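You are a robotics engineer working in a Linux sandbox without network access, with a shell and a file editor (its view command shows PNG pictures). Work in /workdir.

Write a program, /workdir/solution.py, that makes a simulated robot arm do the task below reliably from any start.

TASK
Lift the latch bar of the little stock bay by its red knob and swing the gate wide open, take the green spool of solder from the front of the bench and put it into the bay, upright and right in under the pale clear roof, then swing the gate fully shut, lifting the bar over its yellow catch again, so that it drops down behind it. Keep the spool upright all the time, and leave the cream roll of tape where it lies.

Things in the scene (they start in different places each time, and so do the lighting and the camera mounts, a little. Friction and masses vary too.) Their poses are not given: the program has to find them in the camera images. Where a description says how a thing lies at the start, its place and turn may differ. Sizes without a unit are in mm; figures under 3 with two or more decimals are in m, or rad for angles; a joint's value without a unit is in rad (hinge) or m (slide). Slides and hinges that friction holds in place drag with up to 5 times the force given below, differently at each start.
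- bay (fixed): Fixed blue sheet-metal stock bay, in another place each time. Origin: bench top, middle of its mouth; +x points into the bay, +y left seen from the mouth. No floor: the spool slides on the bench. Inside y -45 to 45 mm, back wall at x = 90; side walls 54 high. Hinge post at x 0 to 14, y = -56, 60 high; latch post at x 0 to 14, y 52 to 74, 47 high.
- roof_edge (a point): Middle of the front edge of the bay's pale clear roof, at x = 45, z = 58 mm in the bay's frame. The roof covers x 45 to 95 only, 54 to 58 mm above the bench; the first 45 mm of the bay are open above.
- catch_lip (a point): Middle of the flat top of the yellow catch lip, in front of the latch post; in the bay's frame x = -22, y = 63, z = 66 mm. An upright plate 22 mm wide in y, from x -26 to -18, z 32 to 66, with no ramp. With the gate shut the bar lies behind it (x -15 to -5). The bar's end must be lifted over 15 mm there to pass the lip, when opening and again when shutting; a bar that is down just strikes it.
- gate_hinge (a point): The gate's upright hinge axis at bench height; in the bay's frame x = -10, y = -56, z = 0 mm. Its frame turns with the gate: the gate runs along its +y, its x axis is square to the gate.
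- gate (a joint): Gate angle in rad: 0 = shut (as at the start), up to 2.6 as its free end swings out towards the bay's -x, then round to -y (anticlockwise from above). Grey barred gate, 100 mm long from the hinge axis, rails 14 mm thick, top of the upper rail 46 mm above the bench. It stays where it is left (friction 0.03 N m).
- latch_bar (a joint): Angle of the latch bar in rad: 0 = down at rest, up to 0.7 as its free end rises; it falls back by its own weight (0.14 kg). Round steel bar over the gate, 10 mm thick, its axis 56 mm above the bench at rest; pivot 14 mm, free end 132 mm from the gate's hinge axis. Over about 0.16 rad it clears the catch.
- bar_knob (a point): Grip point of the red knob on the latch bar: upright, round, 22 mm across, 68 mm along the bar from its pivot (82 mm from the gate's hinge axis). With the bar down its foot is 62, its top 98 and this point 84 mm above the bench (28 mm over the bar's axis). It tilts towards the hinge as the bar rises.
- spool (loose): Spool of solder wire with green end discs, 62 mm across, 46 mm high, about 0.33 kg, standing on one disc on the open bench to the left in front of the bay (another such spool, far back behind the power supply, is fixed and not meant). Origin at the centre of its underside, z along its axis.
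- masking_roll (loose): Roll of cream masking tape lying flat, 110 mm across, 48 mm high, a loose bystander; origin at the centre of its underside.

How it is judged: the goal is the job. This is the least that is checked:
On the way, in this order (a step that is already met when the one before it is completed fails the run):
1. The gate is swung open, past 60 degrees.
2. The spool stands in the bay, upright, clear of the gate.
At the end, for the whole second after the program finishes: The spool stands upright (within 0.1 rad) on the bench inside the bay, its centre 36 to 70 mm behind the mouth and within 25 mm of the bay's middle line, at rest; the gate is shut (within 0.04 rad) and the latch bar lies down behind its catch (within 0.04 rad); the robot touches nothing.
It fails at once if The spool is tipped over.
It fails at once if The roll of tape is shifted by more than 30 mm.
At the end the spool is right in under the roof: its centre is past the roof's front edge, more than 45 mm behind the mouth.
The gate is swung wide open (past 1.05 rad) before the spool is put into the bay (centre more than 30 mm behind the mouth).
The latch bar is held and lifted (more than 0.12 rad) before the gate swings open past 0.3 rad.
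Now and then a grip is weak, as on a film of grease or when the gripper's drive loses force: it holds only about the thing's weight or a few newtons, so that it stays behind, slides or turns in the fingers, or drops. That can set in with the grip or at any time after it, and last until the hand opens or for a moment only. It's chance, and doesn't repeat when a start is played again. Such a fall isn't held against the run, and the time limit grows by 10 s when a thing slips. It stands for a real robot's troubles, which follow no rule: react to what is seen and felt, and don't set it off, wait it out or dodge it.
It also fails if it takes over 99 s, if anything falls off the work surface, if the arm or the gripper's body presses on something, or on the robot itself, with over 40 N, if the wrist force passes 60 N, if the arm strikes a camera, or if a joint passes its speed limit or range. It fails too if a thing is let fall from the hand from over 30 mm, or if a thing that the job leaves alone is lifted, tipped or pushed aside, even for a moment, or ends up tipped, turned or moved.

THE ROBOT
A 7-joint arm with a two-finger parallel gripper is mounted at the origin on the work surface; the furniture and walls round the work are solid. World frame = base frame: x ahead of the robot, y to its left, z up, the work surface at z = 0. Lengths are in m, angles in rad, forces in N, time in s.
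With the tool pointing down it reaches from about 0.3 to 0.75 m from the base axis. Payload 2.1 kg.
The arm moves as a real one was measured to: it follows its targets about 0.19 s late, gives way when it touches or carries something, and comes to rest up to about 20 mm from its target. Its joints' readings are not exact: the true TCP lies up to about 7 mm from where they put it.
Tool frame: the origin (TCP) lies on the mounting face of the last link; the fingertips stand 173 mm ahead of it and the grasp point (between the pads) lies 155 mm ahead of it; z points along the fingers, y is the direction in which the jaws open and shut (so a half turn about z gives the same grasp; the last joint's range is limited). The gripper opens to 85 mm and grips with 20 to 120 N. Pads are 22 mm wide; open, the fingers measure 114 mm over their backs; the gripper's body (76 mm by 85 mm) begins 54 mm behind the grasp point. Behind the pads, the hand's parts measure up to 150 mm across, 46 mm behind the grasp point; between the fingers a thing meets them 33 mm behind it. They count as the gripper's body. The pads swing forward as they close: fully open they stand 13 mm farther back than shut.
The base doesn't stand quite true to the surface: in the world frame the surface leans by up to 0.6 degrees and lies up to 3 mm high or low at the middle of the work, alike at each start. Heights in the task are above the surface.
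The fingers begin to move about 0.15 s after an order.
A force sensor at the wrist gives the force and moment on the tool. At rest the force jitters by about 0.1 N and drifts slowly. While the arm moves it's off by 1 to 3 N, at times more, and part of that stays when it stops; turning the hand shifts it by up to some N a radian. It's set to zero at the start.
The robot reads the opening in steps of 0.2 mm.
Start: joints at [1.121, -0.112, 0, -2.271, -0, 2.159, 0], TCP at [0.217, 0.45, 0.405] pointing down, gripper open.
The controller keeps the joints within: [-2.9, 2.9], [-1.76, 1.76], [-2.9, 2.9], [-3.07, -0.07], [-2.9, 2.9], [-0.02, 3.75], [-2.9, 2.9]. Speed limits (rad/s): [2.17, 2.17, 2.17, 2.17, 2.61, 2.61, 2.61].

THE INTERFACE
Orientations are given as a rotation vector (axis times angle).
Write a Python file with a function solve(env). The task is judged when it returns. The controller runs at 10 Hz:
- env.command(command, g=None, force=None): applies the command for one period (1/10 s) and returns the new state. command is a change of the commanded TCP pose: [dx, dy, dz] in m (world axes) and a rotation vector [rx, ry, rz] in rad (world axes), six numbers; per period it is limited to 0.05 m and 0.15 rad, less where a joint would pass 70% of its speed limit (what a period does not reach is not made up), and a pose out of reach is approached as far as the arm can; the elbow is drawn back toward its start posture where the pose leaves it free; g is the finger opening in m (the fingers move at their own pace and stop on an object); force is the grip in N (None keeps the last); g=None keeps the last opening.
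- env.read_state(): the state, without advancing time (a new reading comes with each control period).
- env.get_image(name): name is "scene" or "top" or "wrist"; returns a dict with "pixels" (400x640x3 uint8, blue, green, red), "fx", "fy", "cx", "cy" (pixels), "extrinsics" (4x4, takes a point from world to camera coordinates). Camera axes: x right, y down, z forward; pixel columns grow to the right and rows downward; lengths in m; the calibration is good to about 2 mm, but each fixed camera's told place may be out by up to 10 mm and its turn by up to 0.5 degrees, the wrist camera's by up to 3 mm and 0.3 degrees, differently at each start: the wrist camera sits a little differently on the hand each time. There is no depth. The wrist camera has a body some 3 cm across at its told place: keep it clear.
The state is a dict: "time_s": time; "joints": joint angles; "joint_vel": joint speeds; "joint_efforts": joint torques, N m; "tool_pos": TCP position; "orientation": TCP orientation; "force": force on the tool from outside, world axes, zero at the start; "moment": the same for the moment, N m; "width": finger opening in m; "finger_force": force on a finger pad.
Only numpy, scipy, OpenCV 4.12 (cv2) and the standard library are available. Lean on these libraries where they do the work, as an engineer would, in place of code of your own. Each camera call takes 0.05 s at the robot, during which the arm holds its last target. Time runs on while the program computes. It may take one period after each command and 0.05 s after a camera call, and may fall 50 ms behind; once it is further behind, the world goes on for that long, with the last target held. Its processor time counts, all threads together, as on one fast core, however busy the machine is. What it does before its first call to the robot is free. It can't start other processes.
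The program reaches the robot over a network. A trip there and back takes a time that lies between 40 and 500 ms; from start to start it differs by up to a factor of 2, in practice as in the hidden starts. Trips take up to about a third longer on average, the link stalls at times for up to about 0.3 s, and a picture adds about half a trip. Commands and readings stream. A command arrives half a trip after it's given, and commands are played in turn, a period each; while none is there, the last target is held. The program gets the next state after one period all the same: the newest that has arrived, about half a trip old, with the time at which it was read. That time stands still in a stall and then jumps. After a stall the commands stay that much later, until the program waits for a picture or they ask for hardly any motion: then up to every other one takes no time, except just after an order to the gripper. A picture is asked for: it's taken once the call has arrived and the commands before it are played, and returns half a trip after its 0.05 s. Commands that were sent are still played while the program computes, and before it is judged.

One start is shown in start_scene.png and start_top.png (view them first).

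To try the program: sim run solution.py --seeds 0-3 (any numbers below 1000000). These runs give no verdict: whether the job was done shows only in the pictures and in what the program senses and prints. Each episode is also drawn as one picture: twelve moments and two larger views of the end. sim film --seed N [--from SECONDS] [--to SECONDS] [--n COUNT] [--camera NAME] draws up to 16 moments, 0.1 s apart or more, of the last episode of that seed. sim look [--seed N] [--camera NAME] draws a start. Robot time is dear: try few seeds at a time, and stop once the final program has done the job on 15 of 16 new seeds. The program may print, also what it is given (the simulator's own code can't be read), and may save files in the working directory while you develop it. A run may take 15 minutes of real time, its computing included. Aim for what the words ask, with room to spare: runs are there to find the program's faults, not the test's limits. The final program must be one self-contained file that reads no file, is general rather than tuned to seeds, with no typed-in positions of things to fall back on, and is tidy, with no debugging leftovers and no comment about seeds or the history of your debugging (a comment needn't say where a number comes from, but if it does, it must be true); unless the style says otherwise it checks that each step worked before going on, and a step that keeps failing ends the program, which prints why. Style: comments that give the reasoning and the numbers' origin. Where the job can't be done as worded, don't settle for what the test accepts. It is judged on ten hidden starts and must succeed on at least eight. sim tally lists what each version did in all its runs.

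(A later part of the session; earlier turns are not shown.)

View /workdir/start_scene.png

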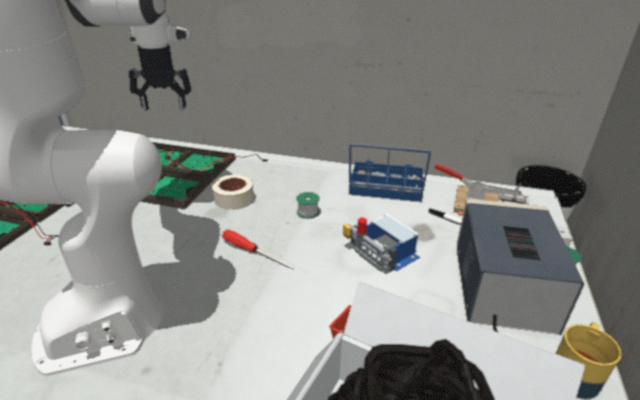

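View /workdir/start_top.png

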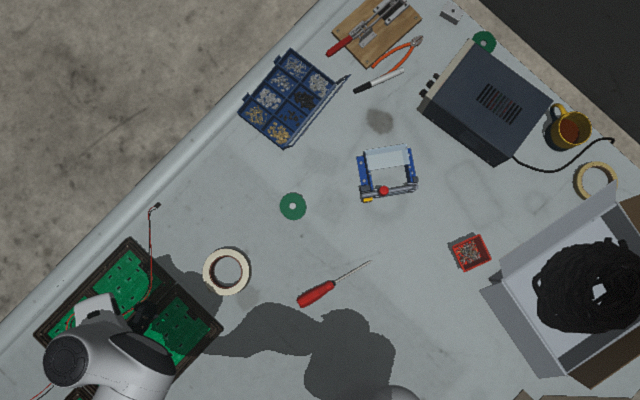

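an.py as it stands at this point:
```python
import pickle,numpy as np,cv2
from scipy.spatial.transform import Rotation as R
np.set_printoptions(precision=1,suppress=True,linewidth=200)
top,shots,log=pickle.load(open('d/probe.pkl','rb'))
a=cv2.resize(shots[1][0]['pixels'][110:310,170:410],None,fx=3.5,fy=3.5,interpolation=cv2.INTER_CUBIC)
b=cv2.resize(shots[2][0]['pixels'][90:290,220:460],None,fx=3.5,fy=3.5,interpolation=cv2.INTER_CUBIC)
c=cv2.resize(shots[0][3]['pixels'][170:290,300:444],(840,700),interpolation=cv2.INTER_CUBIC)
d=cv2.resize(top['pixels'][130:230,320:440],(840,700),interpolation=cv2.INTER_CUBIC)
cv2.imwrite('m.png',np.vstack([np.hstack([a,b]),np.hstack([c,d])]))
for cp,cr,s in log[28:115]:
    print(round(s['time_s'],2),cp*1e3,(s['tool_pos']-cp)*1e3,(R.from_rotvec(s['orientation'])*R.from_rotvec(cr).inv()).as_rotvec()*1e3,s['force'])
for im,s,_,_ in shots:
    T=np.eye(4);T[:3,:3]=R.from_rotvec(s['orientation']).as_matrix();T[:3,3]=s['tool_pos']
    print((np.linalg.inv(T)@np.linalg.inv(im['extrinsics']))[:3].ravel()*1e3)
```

```bash
cd /workdir; cat > solution.py <<'E'
"""Open the stock bay's latched gate, put the spool in under the roof, latch the gate again.

Plan
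  1. The top camera finds bay, spool and tape roughly; the wrist camera measures them closely.
  2. The hand holds the red knob and moves as if it were part of the latch bar.
  3. Round the 62 mm spool the fingers measure 91 mm, more than the bay is wide, and the roof is
     too low for them. So the spool is set down in the mouth and slid in with the fingertips.
  4. Every step is checked in a picture, and done again from what is seen if it did not work.

Lengths are in m, angles in rad, forces in N. Sizes of things are from the task's description,
unless a comment says otherwise. A hand pose is (x, y, z, yaw, tilt): the grasp point, the turn
of the downward tool about the vertical, and its lean about the axis along which the jaws shut.
"""
from collections import deque

import cv2
import numpy as np
from scipy.ndimage import map_coordinates
from scipy.optimize import least_squares
from scipy.spatial.transform import Rotation

# ---- The things; the bay's parts are in the bay's frame
HINGE = np.array([-0.010, -0.056, 0.0])
BAR_PIVOT, BAR_HEIGHT, KNOB_ARM = 0.014, 0.056, 0.068
KNOB_RADIUS, KNOB_FOOT, KNOB_TOP = 0.011, 0.062, 0.098
LIP = np.array([(x, y, z) for x in (-0.026, -0.018) for y in (0.052, 0.074) for z in (0.032, 0.066)])
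WALL_Y, BACK_WALL_X, ROOF_X = 0.045, 0.090, 0.045
FLANGE_Y, FLANGE_Z = 0.068, 0.002    # outer edge of the bay's blue feet, measured in wrist pictures
SPOOL_RADIUS, SPOOL_HEIGHT = 0.031, 0.046
TAPE_RADIUS, TAPE_HEIGHT = 0.055, 0.048

# ---- The hand
PERIOD = 0.1
GRASP_DEPTH = 0.155                  # TCP to grasp point
TIP_AHEAD = 0.018                    # grasp point to the shut fingertips
PAD_HALF_WIDTH = 0.011
FULL_OPENING = 0.085
GRIP_FORCE = 40.0
BUMP_FORCE = 22.0                    # well over any force the job needs, well under the 40 N limit

# ---- Working the gate
KNOB_OPENING = 0.050                 # 14 mm to spare on each side of the knob
KNOB_GRIP_Z = 0.088                  # fingertips 71 mm up: over the catch lip, 27 mm down the knob
KNOB_HOVER = 0.060                   # lifts the fingertips 33 mm over the knob
BAR_UP = 0.35                        # twice the 0.16 rad that clears the catch
BAR_CLEAR = 0.22                     # the least seen lift with which the catch is passed
BAR_LOW = 0.04                       # let go from here: a drop of 5 mm at the bar's end
CATCH_ZONE = 0.45                    # the bar is clear of the lip from a gate angle of about 0.2
GATE_OPEN = 2.05                     # takes the knob some 20 mm out of the pushing hand's way
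GATE_OPEN_ENOUGH = 1.85
GATE_PRESS = -0.06                   # aim 5 mm past shut, so that the gate lies against its stop

# ---- Moving the spool
SPOOL_GRIP_Z = 0.027                 # pads from about 15 mm up to over the top disc
SPOOL_HOVER_Z = 0.135                # fingertips over the knob, the tallest thing near
CARRY_HEIGHT = 0.018                 # low, so that a spool that slips lands upright
LINE_UP_X = -0.075                   # from here on the spool goes straight along the middle line
SET_DOWN_X = -0.025                  # leaves the far finger about 13 mm short of the roof
RELEASE_OPENING = 0.076
PUSH_OPENING = 0.008                 # a narrow gap, in which the round spool centres itself
PUSH_TILT = -0.25                    # tips lead: they touch the spool low down and cannot tip it
PUSH_TIP_Z = 0.015
PUSH_FORCE = 12.0                    # sliding takes about 3 N; this much means the back wall

TRIES = 4


class Failure(Exception):
    """A step that cannot be done; the message says why."""


# ======================================================================== geometry

ANGLES = np.linspace(0, 2 * np.pi, 36, endpoint=False)
CIRCLE = np.c_[np.cos(ANGLES), np.sin(ANGLES)]


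def cylinder(radius, bottom, top):
    """Points on the two rims of an upright cylinder."""
    return np.vstack([np.c_[radius * CIRCLE, np.full(len(CIRCLE), z)] for z in (bottom, top)])


SPOOL = cylinder(SPOOL_RADIUS, 0.0, SPOOL_HEIGHT)
KNOB = cylinder(KNOB_RADIUS, KNOB_FOOT, KNOB_TOP)


def hand_rotation(yaw, tilt):
    return Rotation.from_euler("ZYX", [yaw, tilt, np.pi])


class Bay:
    """The bay's pose (x, y, z, yaw) in the world, and the motion of its gate and latch bar."""

    def __init__(self, pose):
        self.pose = np.array(pose, float)
        self.origin, self.yaw = self.pose[:3], self.pose[3]
        self.axes = Rotation.from_euler("z", self.yaw).as_matrix()

    def to_world(self, points):
        return np.asarray(points) @ self.axes.T + self.origin

    def to_bay(self, points):
        return (np.asarray(points) - self.origin) @ self.axes

    def on_knob(self, points, gate, bar):
        """World places of points given from the bench under the knob, as with the bar down."""
        lifted = Rotation.from_euler("x", bar).apply(np.asarray(points) + [0, KNOB_ARM, -BAR_HEIGHT])
        swung = Rotation.from_euler("z", gate).apply(lifted + [0, BAR_PIVOT, BAR_HEIGHT])
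        return self.to_world(swung + HINGE)

    def knob_grip(self, gate, bar):
        """The hand pose on the knob: jaws square to the gate, leaning with the bar."""
        return np.r_[self.on_knob([0, 0, KNOB_GRIP_Z], gate, bar), self.yaw + gate - np.pi / 2, bar]

    def hand(self, x, y, z, yaw, tilt=0.0):
        """A hand pose given in the bay's frame."""
        return np.r_[self.to_world([x, y, z]), self.yaw + yaw, tilt]

    def footprint(self, gate):
        """Discs (x, y, radius) in the world that cover the bay, its catch and its gate."""
        discs = [(-0.022, 0.063, 0.012), (0.007, 0.063, 0.013), (0.007, -0.056, 0.010)]
        discs += [(x, y, 0.006) for x in np.linspace(0.005, 0.09, 8) for y in (-0.05, 0.05)]
        discs += [(HINGE[0] - s * np.sin(gate), HINGE[1] + s * np.cos(gate), KNOB_RADIUS)
                  for s in np.linspace(0, 0.125, 9)]
        discs = np.array(discs)
        return np.c_[self.to_world(discs * [1, 1, 0])[:, :2], discs[:, 2]]


def raised(pose, height):
    return pose + [0, 0, height, 0, 0]


# ======================================================================== seeing

# Each colour is a difference of two channels (0 blue, 1 green, 2 red). Taken as a share of their
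# sum it hardly changes in the arm's hard shadows; the last number is the least share that counts.
COLOURS = {"red": (2, 1, 0.33), "yellow": (1, 0, 0.28), "green": (1, 2, 0.20), "blue": (0, 2, 0.25)}

# A convex thing's outline is compared with its model by how far each reaches in the picture in
# the directions CIRCLE. Where a part is hidden, only the directions of the free sides are used.
ALL_SIDES = np.ones(len(CIRCLE), bool)
NEAR_SIDE = CIRCLE[:, 1] < -0.55             # the wrist camera's side of the hand is the picture's top
UP_AND_DOWN = np.abs(CIRCLE[:, 1]) > 0.9     # what shows of a thing between the pads


class View:
    """One picture with its camera. `shift` corrects the camera's told place, in its own axes."""

    def __init__(self, image, shift=(0.0, 0.0, 0.0)):
        self.pixels = image["pixels"].astype(np.float32)
        self.focal = np.array([image["fx"], image["fy"]])
        self.centre = np.array([image["cx"], image["cy"]])
        self.turn = np.asarray(image["extrinsics"])[:3, :3]
        self.offset = np.asarray(image["extrinsics"])[:3, 3] + shift
        self.eye = -self.turn.T @ self.offset

    def project(self, points):
        local = np.asarray(points) @ self.turn.T + self.offset
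        return local[..., :2] / local[..., 2:] * self.focal + self.centre

    def on_plane(self, pixels, z):
        """World points at height z that the given pixels show."""
        flat = (np.asarray(pixels) - self.centre) / self.focal
        rays = np.concatenate([flat, np.ones_like(flat[..., :1])], axis=-1) @ self.turn
        return self.eye + rays * (z - self.eye[2]) / rays[..., 2:]

    def chroma(self, colour):
        """A colour's strength, plain and as a share (the 20 keeps noise in black parts down)."""
        more, less = (self.pixels[..., channel] for channel in COLOURS[colour][:2])
        return more - less, (more - less) / (more + less + 20)

    def blobs(self, colour, least_area):
        """The patches of a colour, each as the pixels of its convex outline."""
        plain, share = (cv2.resize(cv2.GaussianBlur(c, (0, 0), 0.6), None, fx=2, fy=2)
                        for c in self.chroma(colour))
        # A blurred edge lies where the colour has half its strength, whatever is behind it.
        peak = cv2.dilate(plain, np.ones((9, 9), np.uint8))
        near = cv2.dilate((share > COLOURS[colour][2]).astype(np.uint8), np.ones((5, 5), np.uint8))
        mask = near & (plain > 0.5 * peak)
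        # Closing heals the seams that this leaves where a shadow crosses the thing.
        mask = cv2.morphologyEx(mask, cv2.MORPH_CLOSE, np.ones((7, 7), np.uint8))
        contours, _ = cv2.findContours(mask, cv2.RETR_EXTERNAL, cv2.CHAIN_APPROX_SIMPLE)
        return [(cv2.convexHull(c)[:, 0] / 2 - 0.25).astype(np.float32)
                for c in contours if cv2.contourArea(c) / 4 > least_area]

    def place(self, blob, z):
        """Where a blob's middle is, if it lies at height z."""
        moments = cv2.moments(blob)
        return self.on_plane(np.array([moments["m10"], moments["m01"]]) / moments["m00"], z)

    def mismatch(self, model, blob, sides=ALL_SIDES):
        """Pixels by which the model's outline reaches past the blob's, for each direction."""
        return (reach(self.project(model)) - reach(blob))[sides]


def reach(pixels):
    return (pixels @ CIRCLE.T).max(axis=0)


def fit(residuals, start):
    """Robust fit; returns the parameters and the median residual in pixels."""
    result = least_squares(residuals, start, loss="soft_l1", x_scale="jac", ftol=1e-4, max_nfev=30)
    return result.x, np.median(np.abs(result.fun))


def nearest_blob(view, colour, point, within):
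    blobs = view.blobs(colour, 30)
    distances = [np.linalg.norm(view.place(blob, point[2]) - point) for blob in blobs]
    if not blobs or min(distances) > within:
        raise Failure(f"the bay's {colour} part is not where the top camera showed it")
    return blobs[int(np.argmin(distances))]


def survey_bay(top):
    """Rough bay pose: a red and a yellow spot, spaced as knob and lip are, with blue feet behind."""
    knob_in_bay = Bay(np.zeros(4)).on_knob([0, 0, 0.090], 0, 0)
    span = (LIP.mean(axis=0) - knob_in_bay)[:2]
    feet = [(x, y, 0) for x in np.linspace(0.025, 0.085, 7) for y in (-0.058, 0.058)]
    blue = cv2.dilate(top.chroma("blue")[1], np.ones((5, 5), np.uint8)) > COLOURS["blue"][2]
    lips = [top.place(blob, 0.058) for blob in top.blobs("yellow", 12) if cv2.contourArea(blob) < 150]
    knobs = [top.place(blob, 0.090) for blob in top.blobs("red", 40) if cv2.contourArea(blob) < 250]
    best, best_share = None, 0.5
    for knob in knobs:
        for lip in lips:
            seen = (lip - knob)[:2]
            if abs(np.linalg.norm(seen) - np.linalg.norm(span)) > 0.008:
                continue
            yaw = np.angle(complex(*seen) / complex(*span))
            bay = Bay(np.r_[knob - Bay([0, 0, 0, yaw]).to_world(knob_in_bay), yaw])
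            share = map_coordinates(blue, top.project(bay.to_world(feet)).T[::-1], order=0).mean()
            if share > best_share:
                best, best_share = bay, share
    if best is None:
        raise Failure("the top camera does not show the bay")
    return best


def survey_spool(top, bay):
    """Rough spool place: the green disc of the right size nearest the bay and not behind it."""
    found = []
    for blob in top.blobs("green", 200):
        rim = top.on_plane(blob, SPOOL_HEIGHT)[:, :2].astype(np.float32)
        centre, radius = cv2.minEnclosingCircle(rim)
        is_disc = cv2.contourArea(rim) > 0.8 * np.pi * radius ** 2
        place = np.r_[centre, 0.0]
        if is_disc and abs(radius - SPOOL_RADIUS) < 0.007 and bay.to_bay(place)[0] < BACK_WALL_X:
            found.append(place)
    if not found:
        raise Failure("the top camera does not show the spool")
    return min(found, key=lambda place: np.linalg.norm(place - bay.origin))


def survey_tape(top, spool):
    """Rough tape place, or None if it is far from the spool.

    The cream can match the bench, so a ring filter looks for the brown core (38 mm in radius,
    measured in pictures) in a plan view round the spool, at 2 mm a cell.
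    """
    steps = np.arange(-0.30, 0.30, 0.002)
    plan = np.dstack(np.meshgrid(spool[0] + steps, spool[1] + steps, TAPE_HEIGHT))
    brown = cv2.remap(np.clip(top.chroma("red")[1], 0, 0.15), top.project(plan).astype(np.float32),
                      None, cv2.INTER_LINEAR)
    radius = 0.002 * np.hypot(*np.mgrid[-27:28, -27:28])
    core = (radius > 0.033) & (radius < 0.039)
    plain = (radius < 0.020) | ((radius > 0.043) & (radius < 0.053))
    score = cv2.filter2D(brown, -1, core / core.sum() - plain / plain.sum())
    _, best, _, (column, row) = cv2.minMaxLoc(score)
    return plan[row, column] * [1, 1, 0] if best > 0.035 else None


def camera_shift(view, state):
    """The wrist camera's mount error, from where it shows the black pads' inner tip corners."""
    width = state["width"]
    # The pads ride on 57 mm links; this arc gives the stated 13 mm between open and shut.
    setback = 0.057 - np.sqrt(0.057 ** 2 - (width / 2 - 0.006) ** 2)
    tips = [(-PAD_HALF_WIDTH, side * width / 2, GRASP_DEPTH + TIP_AHEAD - setback) for side in (1, -1)]
    tips = Rotation.from_rotvec(state["orientation"]).apply(tips) + state["tool_pos"]
    errors = []
    for expected, inward in zip(view.project(tips), (1, -1)):
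        left, upper = np.round(expected).astype(int) - 20
        patch = view.pixels[upper:upper + 50, left:left + 40].max(axis=2)
        rows, columns = np.nonzero(cv2.medianBlur(patch, 3) < 2.2 * np.percentile(patch, 2) + 8)
        tip_columns = columns[rows < rows.min() + 6]
        corner = (inward * ((inward * tip_columns).max() + 0.5), rows.min() - 0.5)
        errors.append(np.add(corner, (left, upper)) - expected)
    depth = (tips[0] @ view.turn.T + view.offset)[2]
    shift = np.r_[np.mean(errors, axis=0) / view.focal * depth, 0.0]
    # Something dark behind a tip spoils this; the told place, good to 3 mm, then has to do.
    plausible = np.linalg.norm(errors[0] - errors[1]) < 6 and np.linalg.norm(shift) < 0.007
    return shift if plausible else np.zeros(3)


def blue_edges(view, bay, fine):
    """Pixels on the straight blue edges along the bay, each with its edge's y and z.

    The coarse search uses the colour's share, which shadows cannot mislead; the fine one uses
    its plain strength, whose steepest slope is on the edge itself.
    """
    blue = view.chroma("blue")[0 if fine else 1]
    across = np.linspace(-1, 1, 33) * (0.002 if fine else 0.007)
    found = []
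    for side in (1, -1):
        for y, z, xs, towards_blue in ((WALL_Y, 0.0, np.linspace(0.015, 0.043, 12), 1),
                                       (FLANGE_Y, FLANGE_Z, np.linspace(0.030, 0.088, 20), -1)):
            probes = np.dstack(np.meshgrid(xs, side * (y + towards_blue * across), z, indexing="ij")
                               ).reshape(len(xs), len(across), 3)
            pixels = view.project(bay.to_world(probes))
            profile = map_coordinates(blue, pixels.transpose(2, 0, 1)[::-1], order=1)
            slope = np.gradient(cv2.GaussianBlur(profile, (0, 0), 4 if fine else 1.5, sigmaY=0.5), axis=1)
            found += [(*line[at], side * y, z) for line, at in zip(pixels, slope.argmax(axis=1))]
    return np.array(found)


def measure_bay(view, rough):
    """Bay pose, gate shut, from a wrist picture taken over its open part.

    Knob and lip fix the place; the long blue edges add the turn, and their spacing the height.
    """
    knob = nearest_blob(view, "red", rough.on_knob([0, 0, 0.085], 0, 0), 0.04)
    lip = nearest_blob(view, "yellow", rough.to_world(LIP.mean(axis=0)), 0.04)

    def outlines(pose):
        bay = Bay(pose)
        return np.r_[view.mismatch(bay.on_knob(KNOB, 0, 0), knob), view.mismatch(bay.to_world(LIP), lip)]

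    def edge_errors(pose, edges):
        seen = view.on_plane(edges[:, :2], pose[2] + edges[:, 3:])
        return 1000 * (Bay(pose).to_bay(seen)[:, 1] - edges[:, 2])    # here 1 mm is about a pixel

    (x, y, yaw), _ = fit(lambda p: outlines([p[0], p[1], 0.0, p[2]]), rough.pose[[0, 1, 3]])
    pose = np.array([x, y, 0.0, yaw])
    for fine in (False, False, True):
        edges = blue_edges(view, Bay(pose), fine)
        pose, error = fit(lambda p: np.r_[0.5 * outlines(p), edge_errors(p, edges)], pose)
    if error > 1.0 or abs(pose[2]) > 0.02:
        raise Failure(f"the wrist picture does not match the bay ({error:.1f} px)")
    return Bay(pose)


def knob_blob(view, bay):
    """The red patch that lies on the knob's circle round the hinge, and its gate angle."""
    best = None, None
    least = 0.025
    for blob in view.blobs("red", 150):
        x, y, _ = bay.to_bay(view.place(blob, bay.origin[2] + 0.085)) - HINGE
        miss = abs(np.hypot(x, y) - BAR_PIVOT - KNOB_ARM)
        if miss < least:
            best, least = (blob, np.arctan2(-x, y)), miss
    return best


def measure_gate(view, bay):
    """Gate angle, bar angle, and the free knob's offset from where these two put it."""
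    blob, gate = knob_blob(view, bay)
    if blob is None:
        raise Failure("the wrist camera does not show the knob")
    if gate < 0.25:       # only here can the bar stay up, lying on the lip
        (gate, bar), _ = fit(lambda p: view.mismatch(bay.on_knob(KNOB, *p), blob), [gate, 0.0])
        return gate, bar, np.zeros(5)

    def outward(gate, distance):
        return distance * bay.axes @ [-np.sin(gate), np.cos(gate), 0]

    (gate, distance), _ = fit(lambda p: view.mismatch(bay.on_knob(KNOB, p[0], 0) + outward(*p), blob),
                              [gate, 0.0])
    return gate, 0.0, np.r_[outward(gate, distance), 0, 0]


def measure_held_bar(view, bay):
    """The bar's angle, seen between the pads; zero if the knob is gone."""
    blob, gate = knob_blob(view, bay)
    if blob is None:
        return 0.0
    (bar,), _ = fit(lambda p: view.mismatch(bay.on_knob(KNOB, gate, p[0]), blob, UP_AND_DOWN), [BAR_UP])
    return bar


def spool_blob(view, near):
    """The outline round both green discs of the spool that stands nearest a place."""
    blobs = view.blobs("green", 40)
    places = np.array([view.place(blob, near[2] + SPOOL_HEIGHT / 2) for blob in blobs]).reshape(-1, 3)
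    large = [i for i, blob in enumerate(blobs) if cv2.contourArea(blob) > 400]
    if not large:
        raise Failure("the wrist camera does not show the spool")
    main = min(large, key=lambda i: np.linalg.norm(places[i] - near))
    parts = [blob for blob, place in zip(blobs, places) if np.linalg.norm(place - places[main]) < 0.06]
    return cv2.convexHull(np.vstack(parts))[:, 0]


def measure_spool(view, near, bench_z, whole):
    """The middle of the spool's underside, and the fit's error in pixels.

    A whole outline also gives the height, by its size. At the bay, where the roof may hide the
    far part, only the near side is used and the bench height is taken as known.
    """
    blob = spool_blob(view, near)
    start = view.place(blob, bench_z + SPOOL_HEIGHT / 2)[:2]
    sides, trust = (ALL_SIDES, 200) if whole else (NEAR_SIDE, 20000)     # pixels per m of height
    return fit(lambda p: np.r_[view.mismatch(SPOOL + p, blob, sides), trust * (p[2] - bench_z)],
               np.r_[start, bench_z])


# ======================================================================== moving

class Arm:
    """Moves the grasp point along paths, trimming out the arm's friction and sag as it goes."""

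    LAG = 4                  # periods from a command to its effect in the readings
    TURN_WEIGHT = np.array([1, 1, 1, 0.1, 0.1, 0.1])     # 1 rad counts as 0.1 m
    FORCE_NOISE = 4.0        # the sensor is off by up to 3 N in motion

    def __init__(self, env):
        self.env = env
        self.state = env.read_state()
        self.sent_place = np.array(self.state["tool_pos"])
        self.sent_turn = Rotation.from_rotvec(self.state["orientation"])
        self.pose = np.r_[self.place(), self.sent_turn.as_euler("ZYX")[:2]]
        self.recent = deque([self.pose] * 8, maxlen=8)
        self.trim = np.zeros(6)
        self.pending = deque([np.zeros(6)] * self.LAG, maxlen=self.LAG)
        self.error = np.zeros(6)
        self.force_zero = np.zeros(3)
        self.held_width = None       # set while a thing is in the fingers
        self.opening = FULL_OPENING

    def place(self):
        """The grasp point, as the joints put it."""
        turn = Rotation.from_rotvec(self.state["orientation"])
        return self.state["tool_pos"] + turn.apply([0, 0, GRASP_DEPTH])

    def force(self):
        return self.state["force"] - self.force_zero

    def tare(self):
        """The sensor shifts as the hand turns, so it is zeroed before each contact."""
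        self.force_zero = np.array(self.state["force"])

    def lost_grip(self):
        return self.held_width is not None and self.state["width"] < self.held_width - 0.008

    def errors_to(self, poses):
        poses = np.atleast_2d(poses)
        wanted = Rotation.from_euler("ZYX", np.c_[poses[:, 3:], np.full(len(poses), np.pi)])
        turns = wanted * Rotation.from_rotvec(self.state["orientation"]).inv()
        return np.c_[poses[:, :3] - self.place(), turns.as_rotvec()]

    def update_trim(self):
        # The delay varies, so the error is taken to the nearest point of the path just sent.
        older, newer = np.array(self.recent)[:-2], np.array(self.recent)[1:-1]
        errors = self.errors_to(np.vstack([older + u * (newer - older) for u in np.linspace(0, 1, 6)]))
        error = errors[np.linalg.norm(errors * self.TURN_WEIGHT, axis=1).argmin()]
        # Changes still on their way count as done, which keeps the delayed loop from overshooting.
        change = 0.6 * (np.clip(error * self.TURN_WEIGHT, -0.008, 0.008) / self.TURN_WEIGHT
                        - np.sum(self.pending, axis=0))
        if self.held_width is not None:
            change[3:] = 0           # a held thing may fix the hand's turn: don't fight it
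        self.pending.append(change.copy())
        # Give way to contact, so that the trim cannot wind up against a stop.
        force = self.force()
        change[:3] += 0.00015 * force * max(0.0, 1 - self.FORCE_NOISE / (np.linalg.norm(force) + 1e-9))
        limit = np.array([0.03] * 3 + [0.06] * 3)
        self.trim = np.clip(self.trim + change, -limit, limit)

    def step(self, pose):
        self.update_trim()
        turn = Rotation.from_rotvec(self.trim[3:]) * hand_rotation(*pose[3:])
        place = pose[:3] + self.trim[:3] - turn.apply([0, 0, GRASP_DEPTH])
        command = np.r_[place - self.sent_place, (turn * self.sent_turn.inv()).as_rotvec()]
        self.state = self.env.command(command, self.opening, GRIP_FORCE)
        self.sent_place, self.sent_turn, self.pose = place, turn, pose
        self.recent.append(pose)

    def troubled(self, limit):
        return np.linalg.norm(self.force()) > limit or self.lost_grip()

    def halt(self):
        """Take the target back to where the hand is, which lets off any pressure."""
        yaw, tilt = Rotation.from_rotvec(self.state["orientation"]).as_euler("ZYX")[:2]
        yaw += 2 * np.pi * np.round((self.pose[3] - yaw) / (2 * np.pi))
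        here, start = np.r_[self.place(), yaw, tilt], self.pose
        for u in np.linspace(0, 1, 4)[1:]:
            self.step(start + u * (here - start))

    def move(self, *poses, speed=0.25, limit=BUMP_FORCE):
        """Go through the poses, rounding the corners. False if a bump or lost grip stopped it."""
        poses = np.vstack([self.pose, *poses])
        legs = np.diff(poses, axis=0)
        # 1.2 rad/s of yaw stays under the controller's 0.15 rad a period; tilt swings the wrist far.
        times = np.max([np.linalg.norm(legs[:, :3], axis=1) / speed, np.abs(legs[:, 3]) / 1.2,
                        np.abs(legs[:, 4]) / 0.6, np.full(len(legs), 1e-6)], axis=0)
        knots = np.r_[0, np.cumsum(times)]
        ticks = np.arange(-3, np.ceil(knots[-1] / PERIOD) + 4) * PERIOD
        window = np.array([1, 2, 3, 2, 1]) / 9
        path = [np.convolve(np.interp(ticks, knots, values), window, "valid") for values in poses.T]
        for pose in np.transpose(path)[1:]:
            self.step(pose)
            if self.troubled(limit):
                self.halt()
                return False
        self.pose = poses[-1]
        return True

    def settle(self, tolerance=0.002, patience=1.5, limit=BUMP_FORCE):
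        """Hold the target until the hand is there and slow, or the patience in seconds is used up."""
        for _ in range(round(patience / PERIOD)):
            self.step(self.pose)
            if self.troubled(limit):
                self.halt()
                return False
            error = self.errors_to(self.pose)[0]
            if (np.abs(error[:3]).max() < tolerance and np.abs(error[3:]).max() < 0.04
                    and np.abs(self.state["joint_vel"]).max() < 0.08):
                break
        return True

    def travel(self, *poses):
        """A move through free air, to rest; a contact here is not foreseen, and ends the job."""
        if not (self.move(*poses) and self.settle(tolerance=0.012)):
            raise Failure("the hand bumped into something on a free move")
        self.tare()

    def fingers(self, opening):
        """Open or shut, and wait until the fingers have moved and come to rest."""
        self.opening, self.held_width = opening, None
        start = self.state["width"]
        for _ in range(20):
            before = self.state
            self.step(self.pose)
            width = self.state["width"]
            still = self.state["time_s"] > before["time_s"] and abs(width - before["width"]) < 0.0007
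            if abs(width - opening) < 0.002 or (still and abs(width - start) > 0.005):
                break

    def grip(self, size):
        """Shut on a thing; True if the fingers stopped at about its size."""
        self.fingers(0.0)
        if abs(self.state["width"] - size) > 0.3 * size:
            return False
        self.held_width = self.state["width"]
        return True

    def back_off(self, height):
        """Straight up. Pressure left over from a contact must not count as a new bump."""
        if not self.move(raised(self.pose, height), speed=0.2, limit=1.5 * BUMP_FORCE):
            raise Failure("the hand is caught and cannot rise")


def clearance(centres, radius, obstacles):
    """Gap between discs at `centres` (..., 2) and the nearest obstacle disc."""
    distances = np.linalg.norm(centres[..., None, :] - obstacles[:, :2], axis=-1)
    return (distances - obstacles[:, 2]).min(axis=-1) - radius


def finger_clearance(centres, yaws, spread, obstacles):
    """The same for the two fingers, as discs of 14 mm, `spread` to either side of the centres."""
    jaws = spread * np.stack([-np.sin(yaws), np.cos(yaws)], axis=-1)
    return np.minimum(*(clearance(centres + side * jaws, 0.014, obstacles) for side in (1, -1)))


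def choose_grip_yaw(spool, preferred, obstacles):
    """The yaw nearest the preferred one that leaves the open fingers 30 mm of room, or the most."""
    turns = np.radians(np.arange(-80, 91, 10))
    room = finger_clearance(spool[:2], preferred + turns, 0.050, obstacles)
    return preferred + turns[np.argmax(np.minimum(room, 0.030) - 0.003 * np.abs(turns))]


def choose_way(start, end, obstacles):
    """The corner of the shortest two-leg carry that keeps 25 mm from everything, or the most."""
    steps = np.arange(-0.08, 0.081, 0.01)
    corners = (start + end) / 2 + [(x, y, 0, 0, 0) for x in steps for y in steps]
    u = np.linspace(0, 1, 10)[:, None, None]
    ways = np.vstack([start + u * (corners - start), corners + u * (end - corners)])
    room = np.minimum(clearance(ways[..., :2], SPOOL_RADIUS, obstacles),
                      finger_clearance(ways[..., :2], ways[..., 3], 0.040, obstacles))
    legs = np.linalg.norm(np.diff(ways[..., :2], axis=0), axis=-1)
    crowding = (np.maximum(0, 0.025 - room[1:]) ** 2 * legs).sum(axis=0)
    unevenness = np.abs(legs[0] - legs[-1])          # equal legs share the turn of the hand evenly
    return corners[np.argmin(legs.sum(axis=0) + 2e4 * crowding + 0.1 * unevenness)]


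# ======================================================================== the job

class Job:
    def __init__(self, env):
        self.env = env
        self.arm = Arm(env)
        self.shift = np.zeros(3)
        top = View(env.get_image("top"))
        self.bay = survey_bay(top)
        self.spool = survey_spool(top, self.bay)
        self.tape = survey_tape(top, self.spool)
        self.gate, self.bar, self.knob_offset = 0.0, 0.0, np.zeros(5)

    def note(self, text):
        print(f"{self.arm.state['time_s']:5.1f} s  {text}")

    def look(self):
        return View(self.env.get_image("wrist"), self.shift)

    def locate_bay(self):
        """Measure the bay with the wrist camera, which sits 70 mm off the hand's axis, over it."""
        rough = self.bay
        self.arm.opening = KNOB_OPENING
        self.arm.travel(rough.hand(0.015, -0.070, 0.160, -np.pi / 2))
        image = self.env.get_image("wrist")
        self.shift = camera_shift(View(image), self.env.read_state())
        self.bay = measure_bay(View(image, self.shift), rough)
        # The top camera is out by much the same amount everywhere on the bench.
        top_error = self.bay.on_knob([0, 0, 0], 0, 0) - rough.on_knob([0, 0, 0], 0, 0)
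        self.spool = self.spool + top_error
        if self.tape is not None:
            self.tape = self.tape + top_error
        self.note(f"bay at {np.round(self.bay.pose, 4)}")

    # ---- gate

    def knob_pose(self):
        return self.bay.knob_grip(self.gate, max(self.bar, 0.0)) + self.knob_offset

    def knob_hover(self):
        return raised(self.bay.knob_grip(self.gate, 0.0) + self.knob_offset, KNOB_HOVER)

    def look_at_gate(self):
        """Measure gate and bar from over the knob, going after it if it is somewhere else."""
        self.arm.opening = KNOB_OPENING
        for _ in range(TRIES):
            expected = self.gate
            self.arm.travel(self.knob_hover())
            self.gate, self.bar, self.knob_offset = measure_gate(self.look(), self.bay)
            if abs(self.gate - expected) < 0.15:
                break
        self.note(f"gate at {self.gate:.3f}, bar at {self.bar:.3f}")

    def swing(self, gate, bar, speed=0.09):
        """Move the held knob to new gate and bar angles; its seen offset fades on the way."""
        shares = np.linspace(0, 1, 16)[1:]
        start, change = np.array([self.gate, self.bar]), np.array([gate - self.gate, bar - self.bar])
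        fade = min(1.0, abs(change[0]))
        path = [self.bay.knob_grip(*(start + u * change)) + (1 - u * fade) * self.knob_offset
                for u in shares]
        done = self.arm.move(*path, speed=speed)
        self.gate, self.bar, self.knob_offset = gate, bar, (1 - fade) * self.knob_offset
        if not done:
            self.gate = self.arm.pose[3] - self.bay.yaw + np.pi / 2
            self.note("the knob slipped or the gate is blocked")
        return done

    def take_knob(self):
        arm = self.arm
        if not (arm.move(self.knob_hover(), self.knob_pose(), speed=0.12) and arm.settle()):
            return False
        return arm.grip(2 * KNOB_RADIUS)

    def bar_is_up(self):
        """A weak grip leaves the bar behind while the hand rises, so look before passing the catch."""
        if not self.arm.settle(tolerance=0.004, patience=1.0):
            return False
        bar = measure_held_bar(self.look(), self.bay)
        self.note(f"bar lifted to {bar:.2f}")
        return bar > BAR_CLEAR

    def leave_knob(self):
        self.arm.fingers(KNOB_OPENING)
        self.arm.back_off(0.035)
        self.gate = max(self.gate, 0.0)

    def swing_open(self):
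        if self.gate < CATCH_ZONE:
            if not (self.swing(self.gate, BAR_UP, speed=0.05) and self.bar_is_up()
                    and self.swing(CATCH_ZONE, BAR_UP)):
                return
        if self.swing(GATE_OPEN, BAR_LOW):
            self.arm.settle(tolerance=0.004, patience=0.8)

    def swing_shut(self):
        if (self.swing(min(self.gate, CATCH_ZONE), BAR_UP) and self.bar_is_up()
                and self.swing(GATE_PRESS, BAR_UP, speed=0.05) and self.arm.settle(patience=0.7)
                and self.swing(GATE_PRESS, BAR_LOW, speed=0.05)):
            self.arm.settle(patience=0.8)

    def work_gate(self, swing, is_done, name):
        for _ in range(TRIES):
            if self.take_knob():
                swing()
            self.leave_knob()
            self.look_at_gate()
            if is_done():
                return
        raise Failure(f"the gate would not {name}")

    def open_gate(self):
        self.work_gate(self.swing_open, lambda: self.gate > GATE_OPEN_ENOUGH, "open")

    def shut_gate(self):
        # A bar that is down lies either behind the lip (gate within 0.03) or before it (past 0.19),
        # and one on the lip stands at 0.16: the limits lie halfway between these cases.
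        self.look_at_gate()
        self.work_gate(self.swing_shut, lambda: self.gate < 0.10 and self.bar < 0.08, "latch")

    # ---- spool

    def obstacles(self):
        discs = self.bay.footprint(self.gate)
        return discs if self.tape is None else np.vstack([discs, [*self.tape[:2], TAPE_RADIUS]])

    def in_lane(self):
        """Whether the spool stands where a straight push takes it between the bay's walls."""
        x, y, _ = self.bay.to_bay(self.spool)
        return x > SET_DOWN_X - 0.025 and abs(y) < WALL_Y - SPOOL_RADIUS + 0.004

    def spool_hover(self):
        if self.in_lane():       # from behind, turned ready to push
            x, y, _ = self.bay.to_bay(self.spool)
            return self.bay.hand(x - 0.050, y, SPOOL_HOVER_Z, 0.0)
        yaw = choose_grip_yaw(self.spool, self.bay.yaw - np.pi / 2, self.obstacles())
        return np.r_[self.spool + [0, 0, SPOOL_HOVER_Z], yaw, 0.0]

    def look_at_spool(self):
        """Measure the spool from above, going after it if it is somewhere else."""
        self.arm.opening = FULL_OPENING
        for _ in range(TRIES):
            expected, whole = self.spool, not self.in_lane()
            self.arm.travel(self.spool_hover())
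            self.spool, error = measure_spool(self.look(), expected, self.bay.origin[2], whole)
            if np.linalg.norm(self.spool - expected) < 0.025 and error < 2.0:
                self.note(f"spool at {np.round(self.bay.to_bay(self.spool), 4)} in the bay's frame")
                return
            self.spool[2] = self.bay.origin[2]
        raise Failure("the spool does not look upright")

    def set_down(self, bench_z):
        """Lower the spool to 3 mm under where it should touch; the arm gives way by that much."""
        pose = self.arm.pose.copy()
        pose[2] = bench_z + SPOOL_GRIP_Z - 0.003
        if self.arm.move(pose, speed=0.05):
            self.arm.settle(tolerance=0.003, patience=1.0)

    def fetch_spool(self):
        """Pick the spool up and stand it in the bay's mouth, jaws along the bay."""
        arm, bay = self.arm, self.bay
        over = self.spool_hover()
        grip = raised(over, SPOOL_GRIP_Z - SPOOL_HOVER_Z)
        bench_z = self.spool[2]
        if (arm.move(raised(grip, 0.065), speed=0.15) and arm.settle(tolerance=0.003, patience=0.8)
                and arm.move(grip, speed=0.10) and arm.settle() and arm.grip(2 * SPOOL_RADIUS)):
            if self.lift_spool():
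                line_up, mouth = (bay.hand(x, 0, SPOOL_GRIP_Z + CARRY_HEIGHT, -np.pi / 2)
                                  for x in (LINE_UP_X, SET_DOWN_X))
                corner = choose_way(arm.pose, line_up, self.obstacles())
                if (arm.move(corner, line_up, speed=0.13) and arm.move(mouth, speed=0.08)
                        and arm.settle(tolerance=0.003, patience=0.8)):
                    bench_z = bay.origin[2]
                else:
                    self.note("the spool slipped or met something on the way")
            if not arm.lost_grip():
                self.set_down(bench_z)
        self.spool = np.r_[arm.place()[:2], bench_z]
        # Fingers that have lost the spool stay shut until they are over it: opening could knock it.
        if arm.state["width"] > SPOOL_RADIUS:
            arm.fingers(max(RELEASE_OPENING, arm.state["width"]))
        arm.held_width = None
        arm.back_off(0.075)

    def lift_spool(self):
        """Lift, and check that the spool came along: it must not move in the wrist picture."""
        arm = self.arm
        before = reach(spool_blob(self.look(), self.spool))
        if not (arm.move(raised(arm.pose, CARRY_HEIGHT), speed=0.06)
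                and arm.settle(tolerance=0.004, patience=1.0)):
            return False
        moved = np.abs(reach(spool_blob(self.look(), self.spool)) - before)[NEAR_SIDE].max()
        self.note(f"spool lifted; it moved {moved:.1f} px in the hand")
        return moved < 6.0       # left on the bench, it would move by 10 px or more

    def push_spool(self):
        """Slide the spool to the back wall with the fingertips."""
        arm = self.arm
        x, y, _ = self.bay.to_bay(self.spool)

        def pusher(front_x, y, tip_z=PUSH_TIP_Z):
            """The hand pose that puts the fingertips' leading edge at front_x."""
            lean = -PUSH_TILT
            return self.bay.hand(front_x - PAD_HALF_WIDTH * np.cos(lean) - TIP_AHEAD * np.sin(lean), y,
                                 tip_z + TIP_AHEAD * np.cos(lean), 0.0, PUSH_TILT)

        behind = x - SPOOL_RADIUS - 0.012
        # The wire lies about 4 mm inside the discs' rims (seen in pictures), and the tips meet it.
        end = BACK_WALL_X - 2 * SPOOL_RADIUS + 0.004
        arm.opening = PUSH_OPENING
        if not (arm.move(pusher(behind, y, 0.075), speed=0.15) and arm.settle(tolerance=0.004, patience=0.8)
                and arm.move(pusher(behind, y), speed=0.10) and arm.settle(tolerance=0.003, patience=1.0)):
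            self.note("the fingers met something behind the spool")
        else:
            arm.tare()
            if arm.move(pusher(end, y / 3), speed=0.05, limit=PUSH_FORCE):
                arm.settle(patience=0.8, limit=PUSH_FORCE)
            reached = self.bay.to_bay(arm.place())[0] - self.bay.to_bay(pusher(0, 0)[:3])[0]
            self.spool = self.bay.to_world([max(x, reached + SPOOL_RADIUS - 0.004), y / 3, 0])
            # Back first: the top disc overhangs the fingertips.
            if not arm.move(pusher(reached - 0.025, y / 3), speed=0.10):
                raise Failure("the fingers are caught in the bay")
        arm.back_off(0.085)

    def stow_spool(self):
        for _ in range(2 * TRIES):
            self.look_at_spool()
            if not self.in_lane():
                self.fetch_spool()
            elif self.bay.to_bay(self.spool)[0] < ROOF_X + 0.006:      # 6 mm for the camera's error
                self.push_spool()
            else:
                return
        raise Failure("the spool would not go into the bay")


def solve(env):
    try:
        job = Job(env)
        job.locate_bay()
        job.open_gate()
        job.stow_spool()
        job.shut_gate()
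        job.note("done: the spool is under the roof and the gate is latched")
    except Failure as reason:
        print(f"stopped: {reason}")
E
cat > wrap.py <<'E'

_solve = solve
def solve(env):
    import pickle, time
    log = {'img': [], 'st': []}
    class P:
        def command(s, c, g=None, force=None):
            st = env.command(c, g, force); a = holder[0]
            log['st'].append((st, a.pose.copy(), a.trim.copy(), g, a.force_zero.copy())); return st
        def read_state(s): return env.read_state()
        def get_image(s, n):
            im = env.get_image(n); log['img'].append((n, im, env.read_state())); return im
    holder = []
    oi = Arm.__init__
    def ni(self, e): oi(self, e); holder.append(self)
    Arm.__init__ = ni
    oj = Job.locate_bay
    def nj(self): oj(self); log['bay'] = self.bay.pose; print('shift', np.round(self.shift*1e3,1), 'tape', self.tape, 'spool', self.spool)
    Job.locate_bay = nj
    try: _solve(P())
    finally:
        Arm.__init__ = oi; Job.locate_bay = oj
        name = 'd/run_%d.pkl' % (int(log['img'][0][1]['pixels'].sum()) % 100000)
        pickle.dump(log, open(name, 'wb')); print(name)
E
cat > t1.py <<'E'
import pickle,time,numpy as np,cv2
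from solution import *
np.set_printoptions(precision=4,suppress=True,linewidth=200)
top,shots,log=pickle.load(open('d/probe.pkl','rb'))
out=[]
for i in list(range(1,7))+list(range(8,32)):
    im=dict(top);im['pixels']=cv2.imread(f'pics/look_{i}.png');v=View(im)
    t=time.time()
    try:
        b=survey_bay(v);s=survey_spool(v,b);tp=survey_tape(v,s)
    except Failure as e: print(i,e);continue
    t=time.time()-t
    obs=b.footprint(2.05)
    if tp is not None: obs=np.vstack([obs,[*tp[:2],.055]])
    yaw=choose_grip_yaw(s,b.yaw-np.pi/2,obs);st=np.r_[s,yaw,0];en=b.hand(-.075,0,0,-np.pi/2);c=choose_way(st,en,obs)
    print(i,b.pose,b.to_bay(s),tp,round(t,2),round(yaw-b.yaw,2))
    I=cv2.resize(im['pixels'],None,fx=2,fy=2)
    P=lambda p:tuple((v.project([p[0],p[1],.04])*2).astype(int))
    for o in obs: cv2.circle(I,P(o),int(o[2]*860),(255,0,255),1)
    for a,e in((st,c),(c,en)):
        for u in np.linspace(0,1,4):
            p=a+u*(e-a);cv2.circle(I,P(p),27,(0,255,255),1)
            for sd in(1,-1): cv2.circle(I,P(p[:2]+sd*.04*np.array([-np.sin(p[3]),np.cos(p[3])])),12,(0,0,255),1)
    out.append(cv2.resize(I[200:640,340:900],None,fx=.6,fy=.6,interpolation=cv2.INTER_AREA))
while len(out)%6: out.append(out[0]*0)
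cv2.imwrite('m.png',np.vstack([np.hstack(out[i:i+6]) for i in range(0,len(out),6)]))
b=survey_bay(View(top))
for k in range(5): print('shift',camera_shift(View(shots[k][0]),shots[k][1]))
sh=camera_shift(View(shots[4][0]),shots[4][1])
t=time.time();b=measure_bay(View(shots[1][0],sh),b);print(b.pose,time.time()-t)
for k in (1,2,3,4): print(measure_gate(View(shots[k][0],sh),b))
print(measure_spool(View(shots[0][0],sh),np.array([.45,.29,0]),0,True))
E
python3 t1.py
```

View /workdir/m.png

```text
1 [ 0.5004 -0.0239  0.     -0.1708] [-0.1036  0.3029 -0.    ] [0.3377 0.3162 0.    ] 0.04 -0.52
2 [ 0.5262 -0.0471  0.      0.1194] [-0.0503  0.1501 -0.    ] [0.3763 0.312  0.    ] 0.03 -1.57
3 [ 0.5775  0.0479  0.     -0.1126] [-0.1037  0.2425 -0.    ] [0.3597 0.3465 0.    ] 0.03 -1.57
4 [ 0.5948 -0.0315  0.      0.013 ] [-0.0402  0.1492 -0.    ] [0.4147 0.3192 0.    ] 0.03 -1.57
5 [ 0.5033  0.0029  0.     -0.1119] [-0.1243  0.2746 -0.    ] [0.3404 0.3816 0.    ] 0.03 -1.22
6 [ 0.4869  0.0053  0.     -0.0608] [-0.0887  0.1569 -0.    ] [0.3219 0.3273 0.    ] 0.03 -1.57
8 [ 0.6484 -0.0323  0.     -0.0721] [-0.0868  0.1104 -0.    ] [0.4278 0.2821 0.    ] 0.03 -1.4
9 [ 0.5156  0.044   0.     -0.1051] [-0.0737  0.2957 -0.    ] [0.3593 0.3399 0.    ] 0.03 -2.62
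10 [ 0.5922 -0.0529  0.      0.092 ] [-0.1163  0.1838 -0.    ] [0.3435 0.2874 0.    ] 0.03 -1.57
11 [ 0.6205 -0.0421  0.      0.0638] [-0.0612  0.1923 -0.    ] [0.3472 0.3198 0.    ] 0.03 -1.57
12 [ 0.607  -0.0405  0.     -0.1014] [-0.1817  0.1952 -0.    ] [0.3821 0.3301 0.    ] 0.03 -1.57
13 [ 0.5524 -0.0431  0.     -0.1379] [-0.1242  0.2354 -0.    ] [0.3798 0.2972 0.    ] 0.03 -1.22
14 [ 0.5844 -0.0135  0.     -0.1422] [-0.1633  0.1518 -0.    ] [0.3742 0.3559 0.    ] 0.03 -1.57
15 [ 0.5479 -0.0009  0.     -0.0674] [-0.1314  0.1972 -0.    ] [0.4081 0.3266 0.    ] 0.03 -1.57
16 [ 0.5303 -0.0062  0.      0.1344] [-0.0573  0.1307 -0.    ] [0.37   0.3577 0.    ] 0.03 -1.57
17 [ 0.6205 -0.0214  0.     -0.1305] [-0.0782  0.1332 -0.    ] [0.4023 0.3348 0.    ] 0.03 -1.57
18 [ 0.5403 -0.0294  0.     -0.0545] [-0.0938  0.1101 -0.    ] [0.3446 0.3056 0.    ] 0.03 -1.4
19 [ 0.5737  0.0572  0.     -0.0333] [-0.1297  0.1224 -0.    ] [0.3742 0.3139 0.    ] 0.03 -1.57
20 [ 0.6242 -0.0073  0.     -0.1281] [-0.1369  0.1807 -0.    ] [0.4095 0.3074 0.    ] 0.03 -1.57
21 [ 0.5575 -0.0813  0.     -0.1224] [-0.1136  0.2493 -0.    ] [0.3672 0.332  0.    ] 0.03 -1.57
22 [ 0.5967 -0.0084  0.     -0.0041] [-0.0701  0.2453 -0.    ] [0.3975 0.3352 0.    ] 0.03 -1.57
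23 [ 0.6067 -0.0293  0.     -0.1597] [-0.1351  0.1659 -0.    ] [0.3636 0.332  0.    ] 0.03 -1.57
24 [0.5303 0.023  0.     0.0172] [-0.1039  0.0926 -0.    ] [0.3748 0.3179 0.    ] 0.03 -1.22
25 [ 0.6269  0.0023  0.     -0.1768] [-0.2075  0.1953 -0.    ] [0.381  0.3451 0.    ] 0.03 -1.57
26 [ 0.5515 -0.1304  0.     -0.0153] [-0.0514  0.192  -0.    ] [0.3931 0.3323 0.    ] 0.03 -1.57
27 [ 0.4796 -0.0159  0.     -0.0757] [-0.0425  0.2057 -0.    ] [0.3807 0.3324 0.    ] 0.03 -1.57
28 [ 0.6284 -0.0021  0.      0.0612] [-0.1264  0.2767 -0.    ] [0.3794 0.3443 0.    ] 0.03 -1.57
29 [ 0.6217  0.0193  0.     -0.1101] [-0.0753  0.1284 -0.    ] [0.4049 0.3453 0.    ] 0.03 -1.57
30 [ 0.5554 -0.0566  0.     -0.1254] [-0.093   0.2285 -0.    ] [0.4118 0.3598 0.    ] 0.03 -1.57
31 [ 0.5483 -0.0015  0.     -0.09  ] [-0.0864  0.2455 -0.    ] [0.3244 0.2788 0.    ] 0.03 -1.57
shift [0.001  0.0039 0.    ]
shift [0.0011 0.0041 0.    ]
shift [0.0014 0.0039 0.    ]
shift [0.0014 0.004  0.    ]
shift [0.0013 0.0037 0.    ]
[ 0.5004 -0.0283 -0.0003 -0.1364] 0.025864601135253906
(np.float64(0.0005708793081171072), np.float64(-0.022195046018824986), array([0., 0., 0., 0., 0.]))
(np.float64(-0.003380766387256878), np.float64(-0.06496183625055939), array([0., 0., 0., 0., 0.]))
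(np.float64(-0.011688931710288626), np.float64(-0.08926300200443428), array([0., 0., 0., 0., 0.]))
(np.float64(-0.012159116914998049), np.float64(-0.08909631693021434), array([0., 0., 0., 0., 0.]))
(array([ 0.4502,  0.2926, -0.0027]), np.float64(0.16263839564287963))
```

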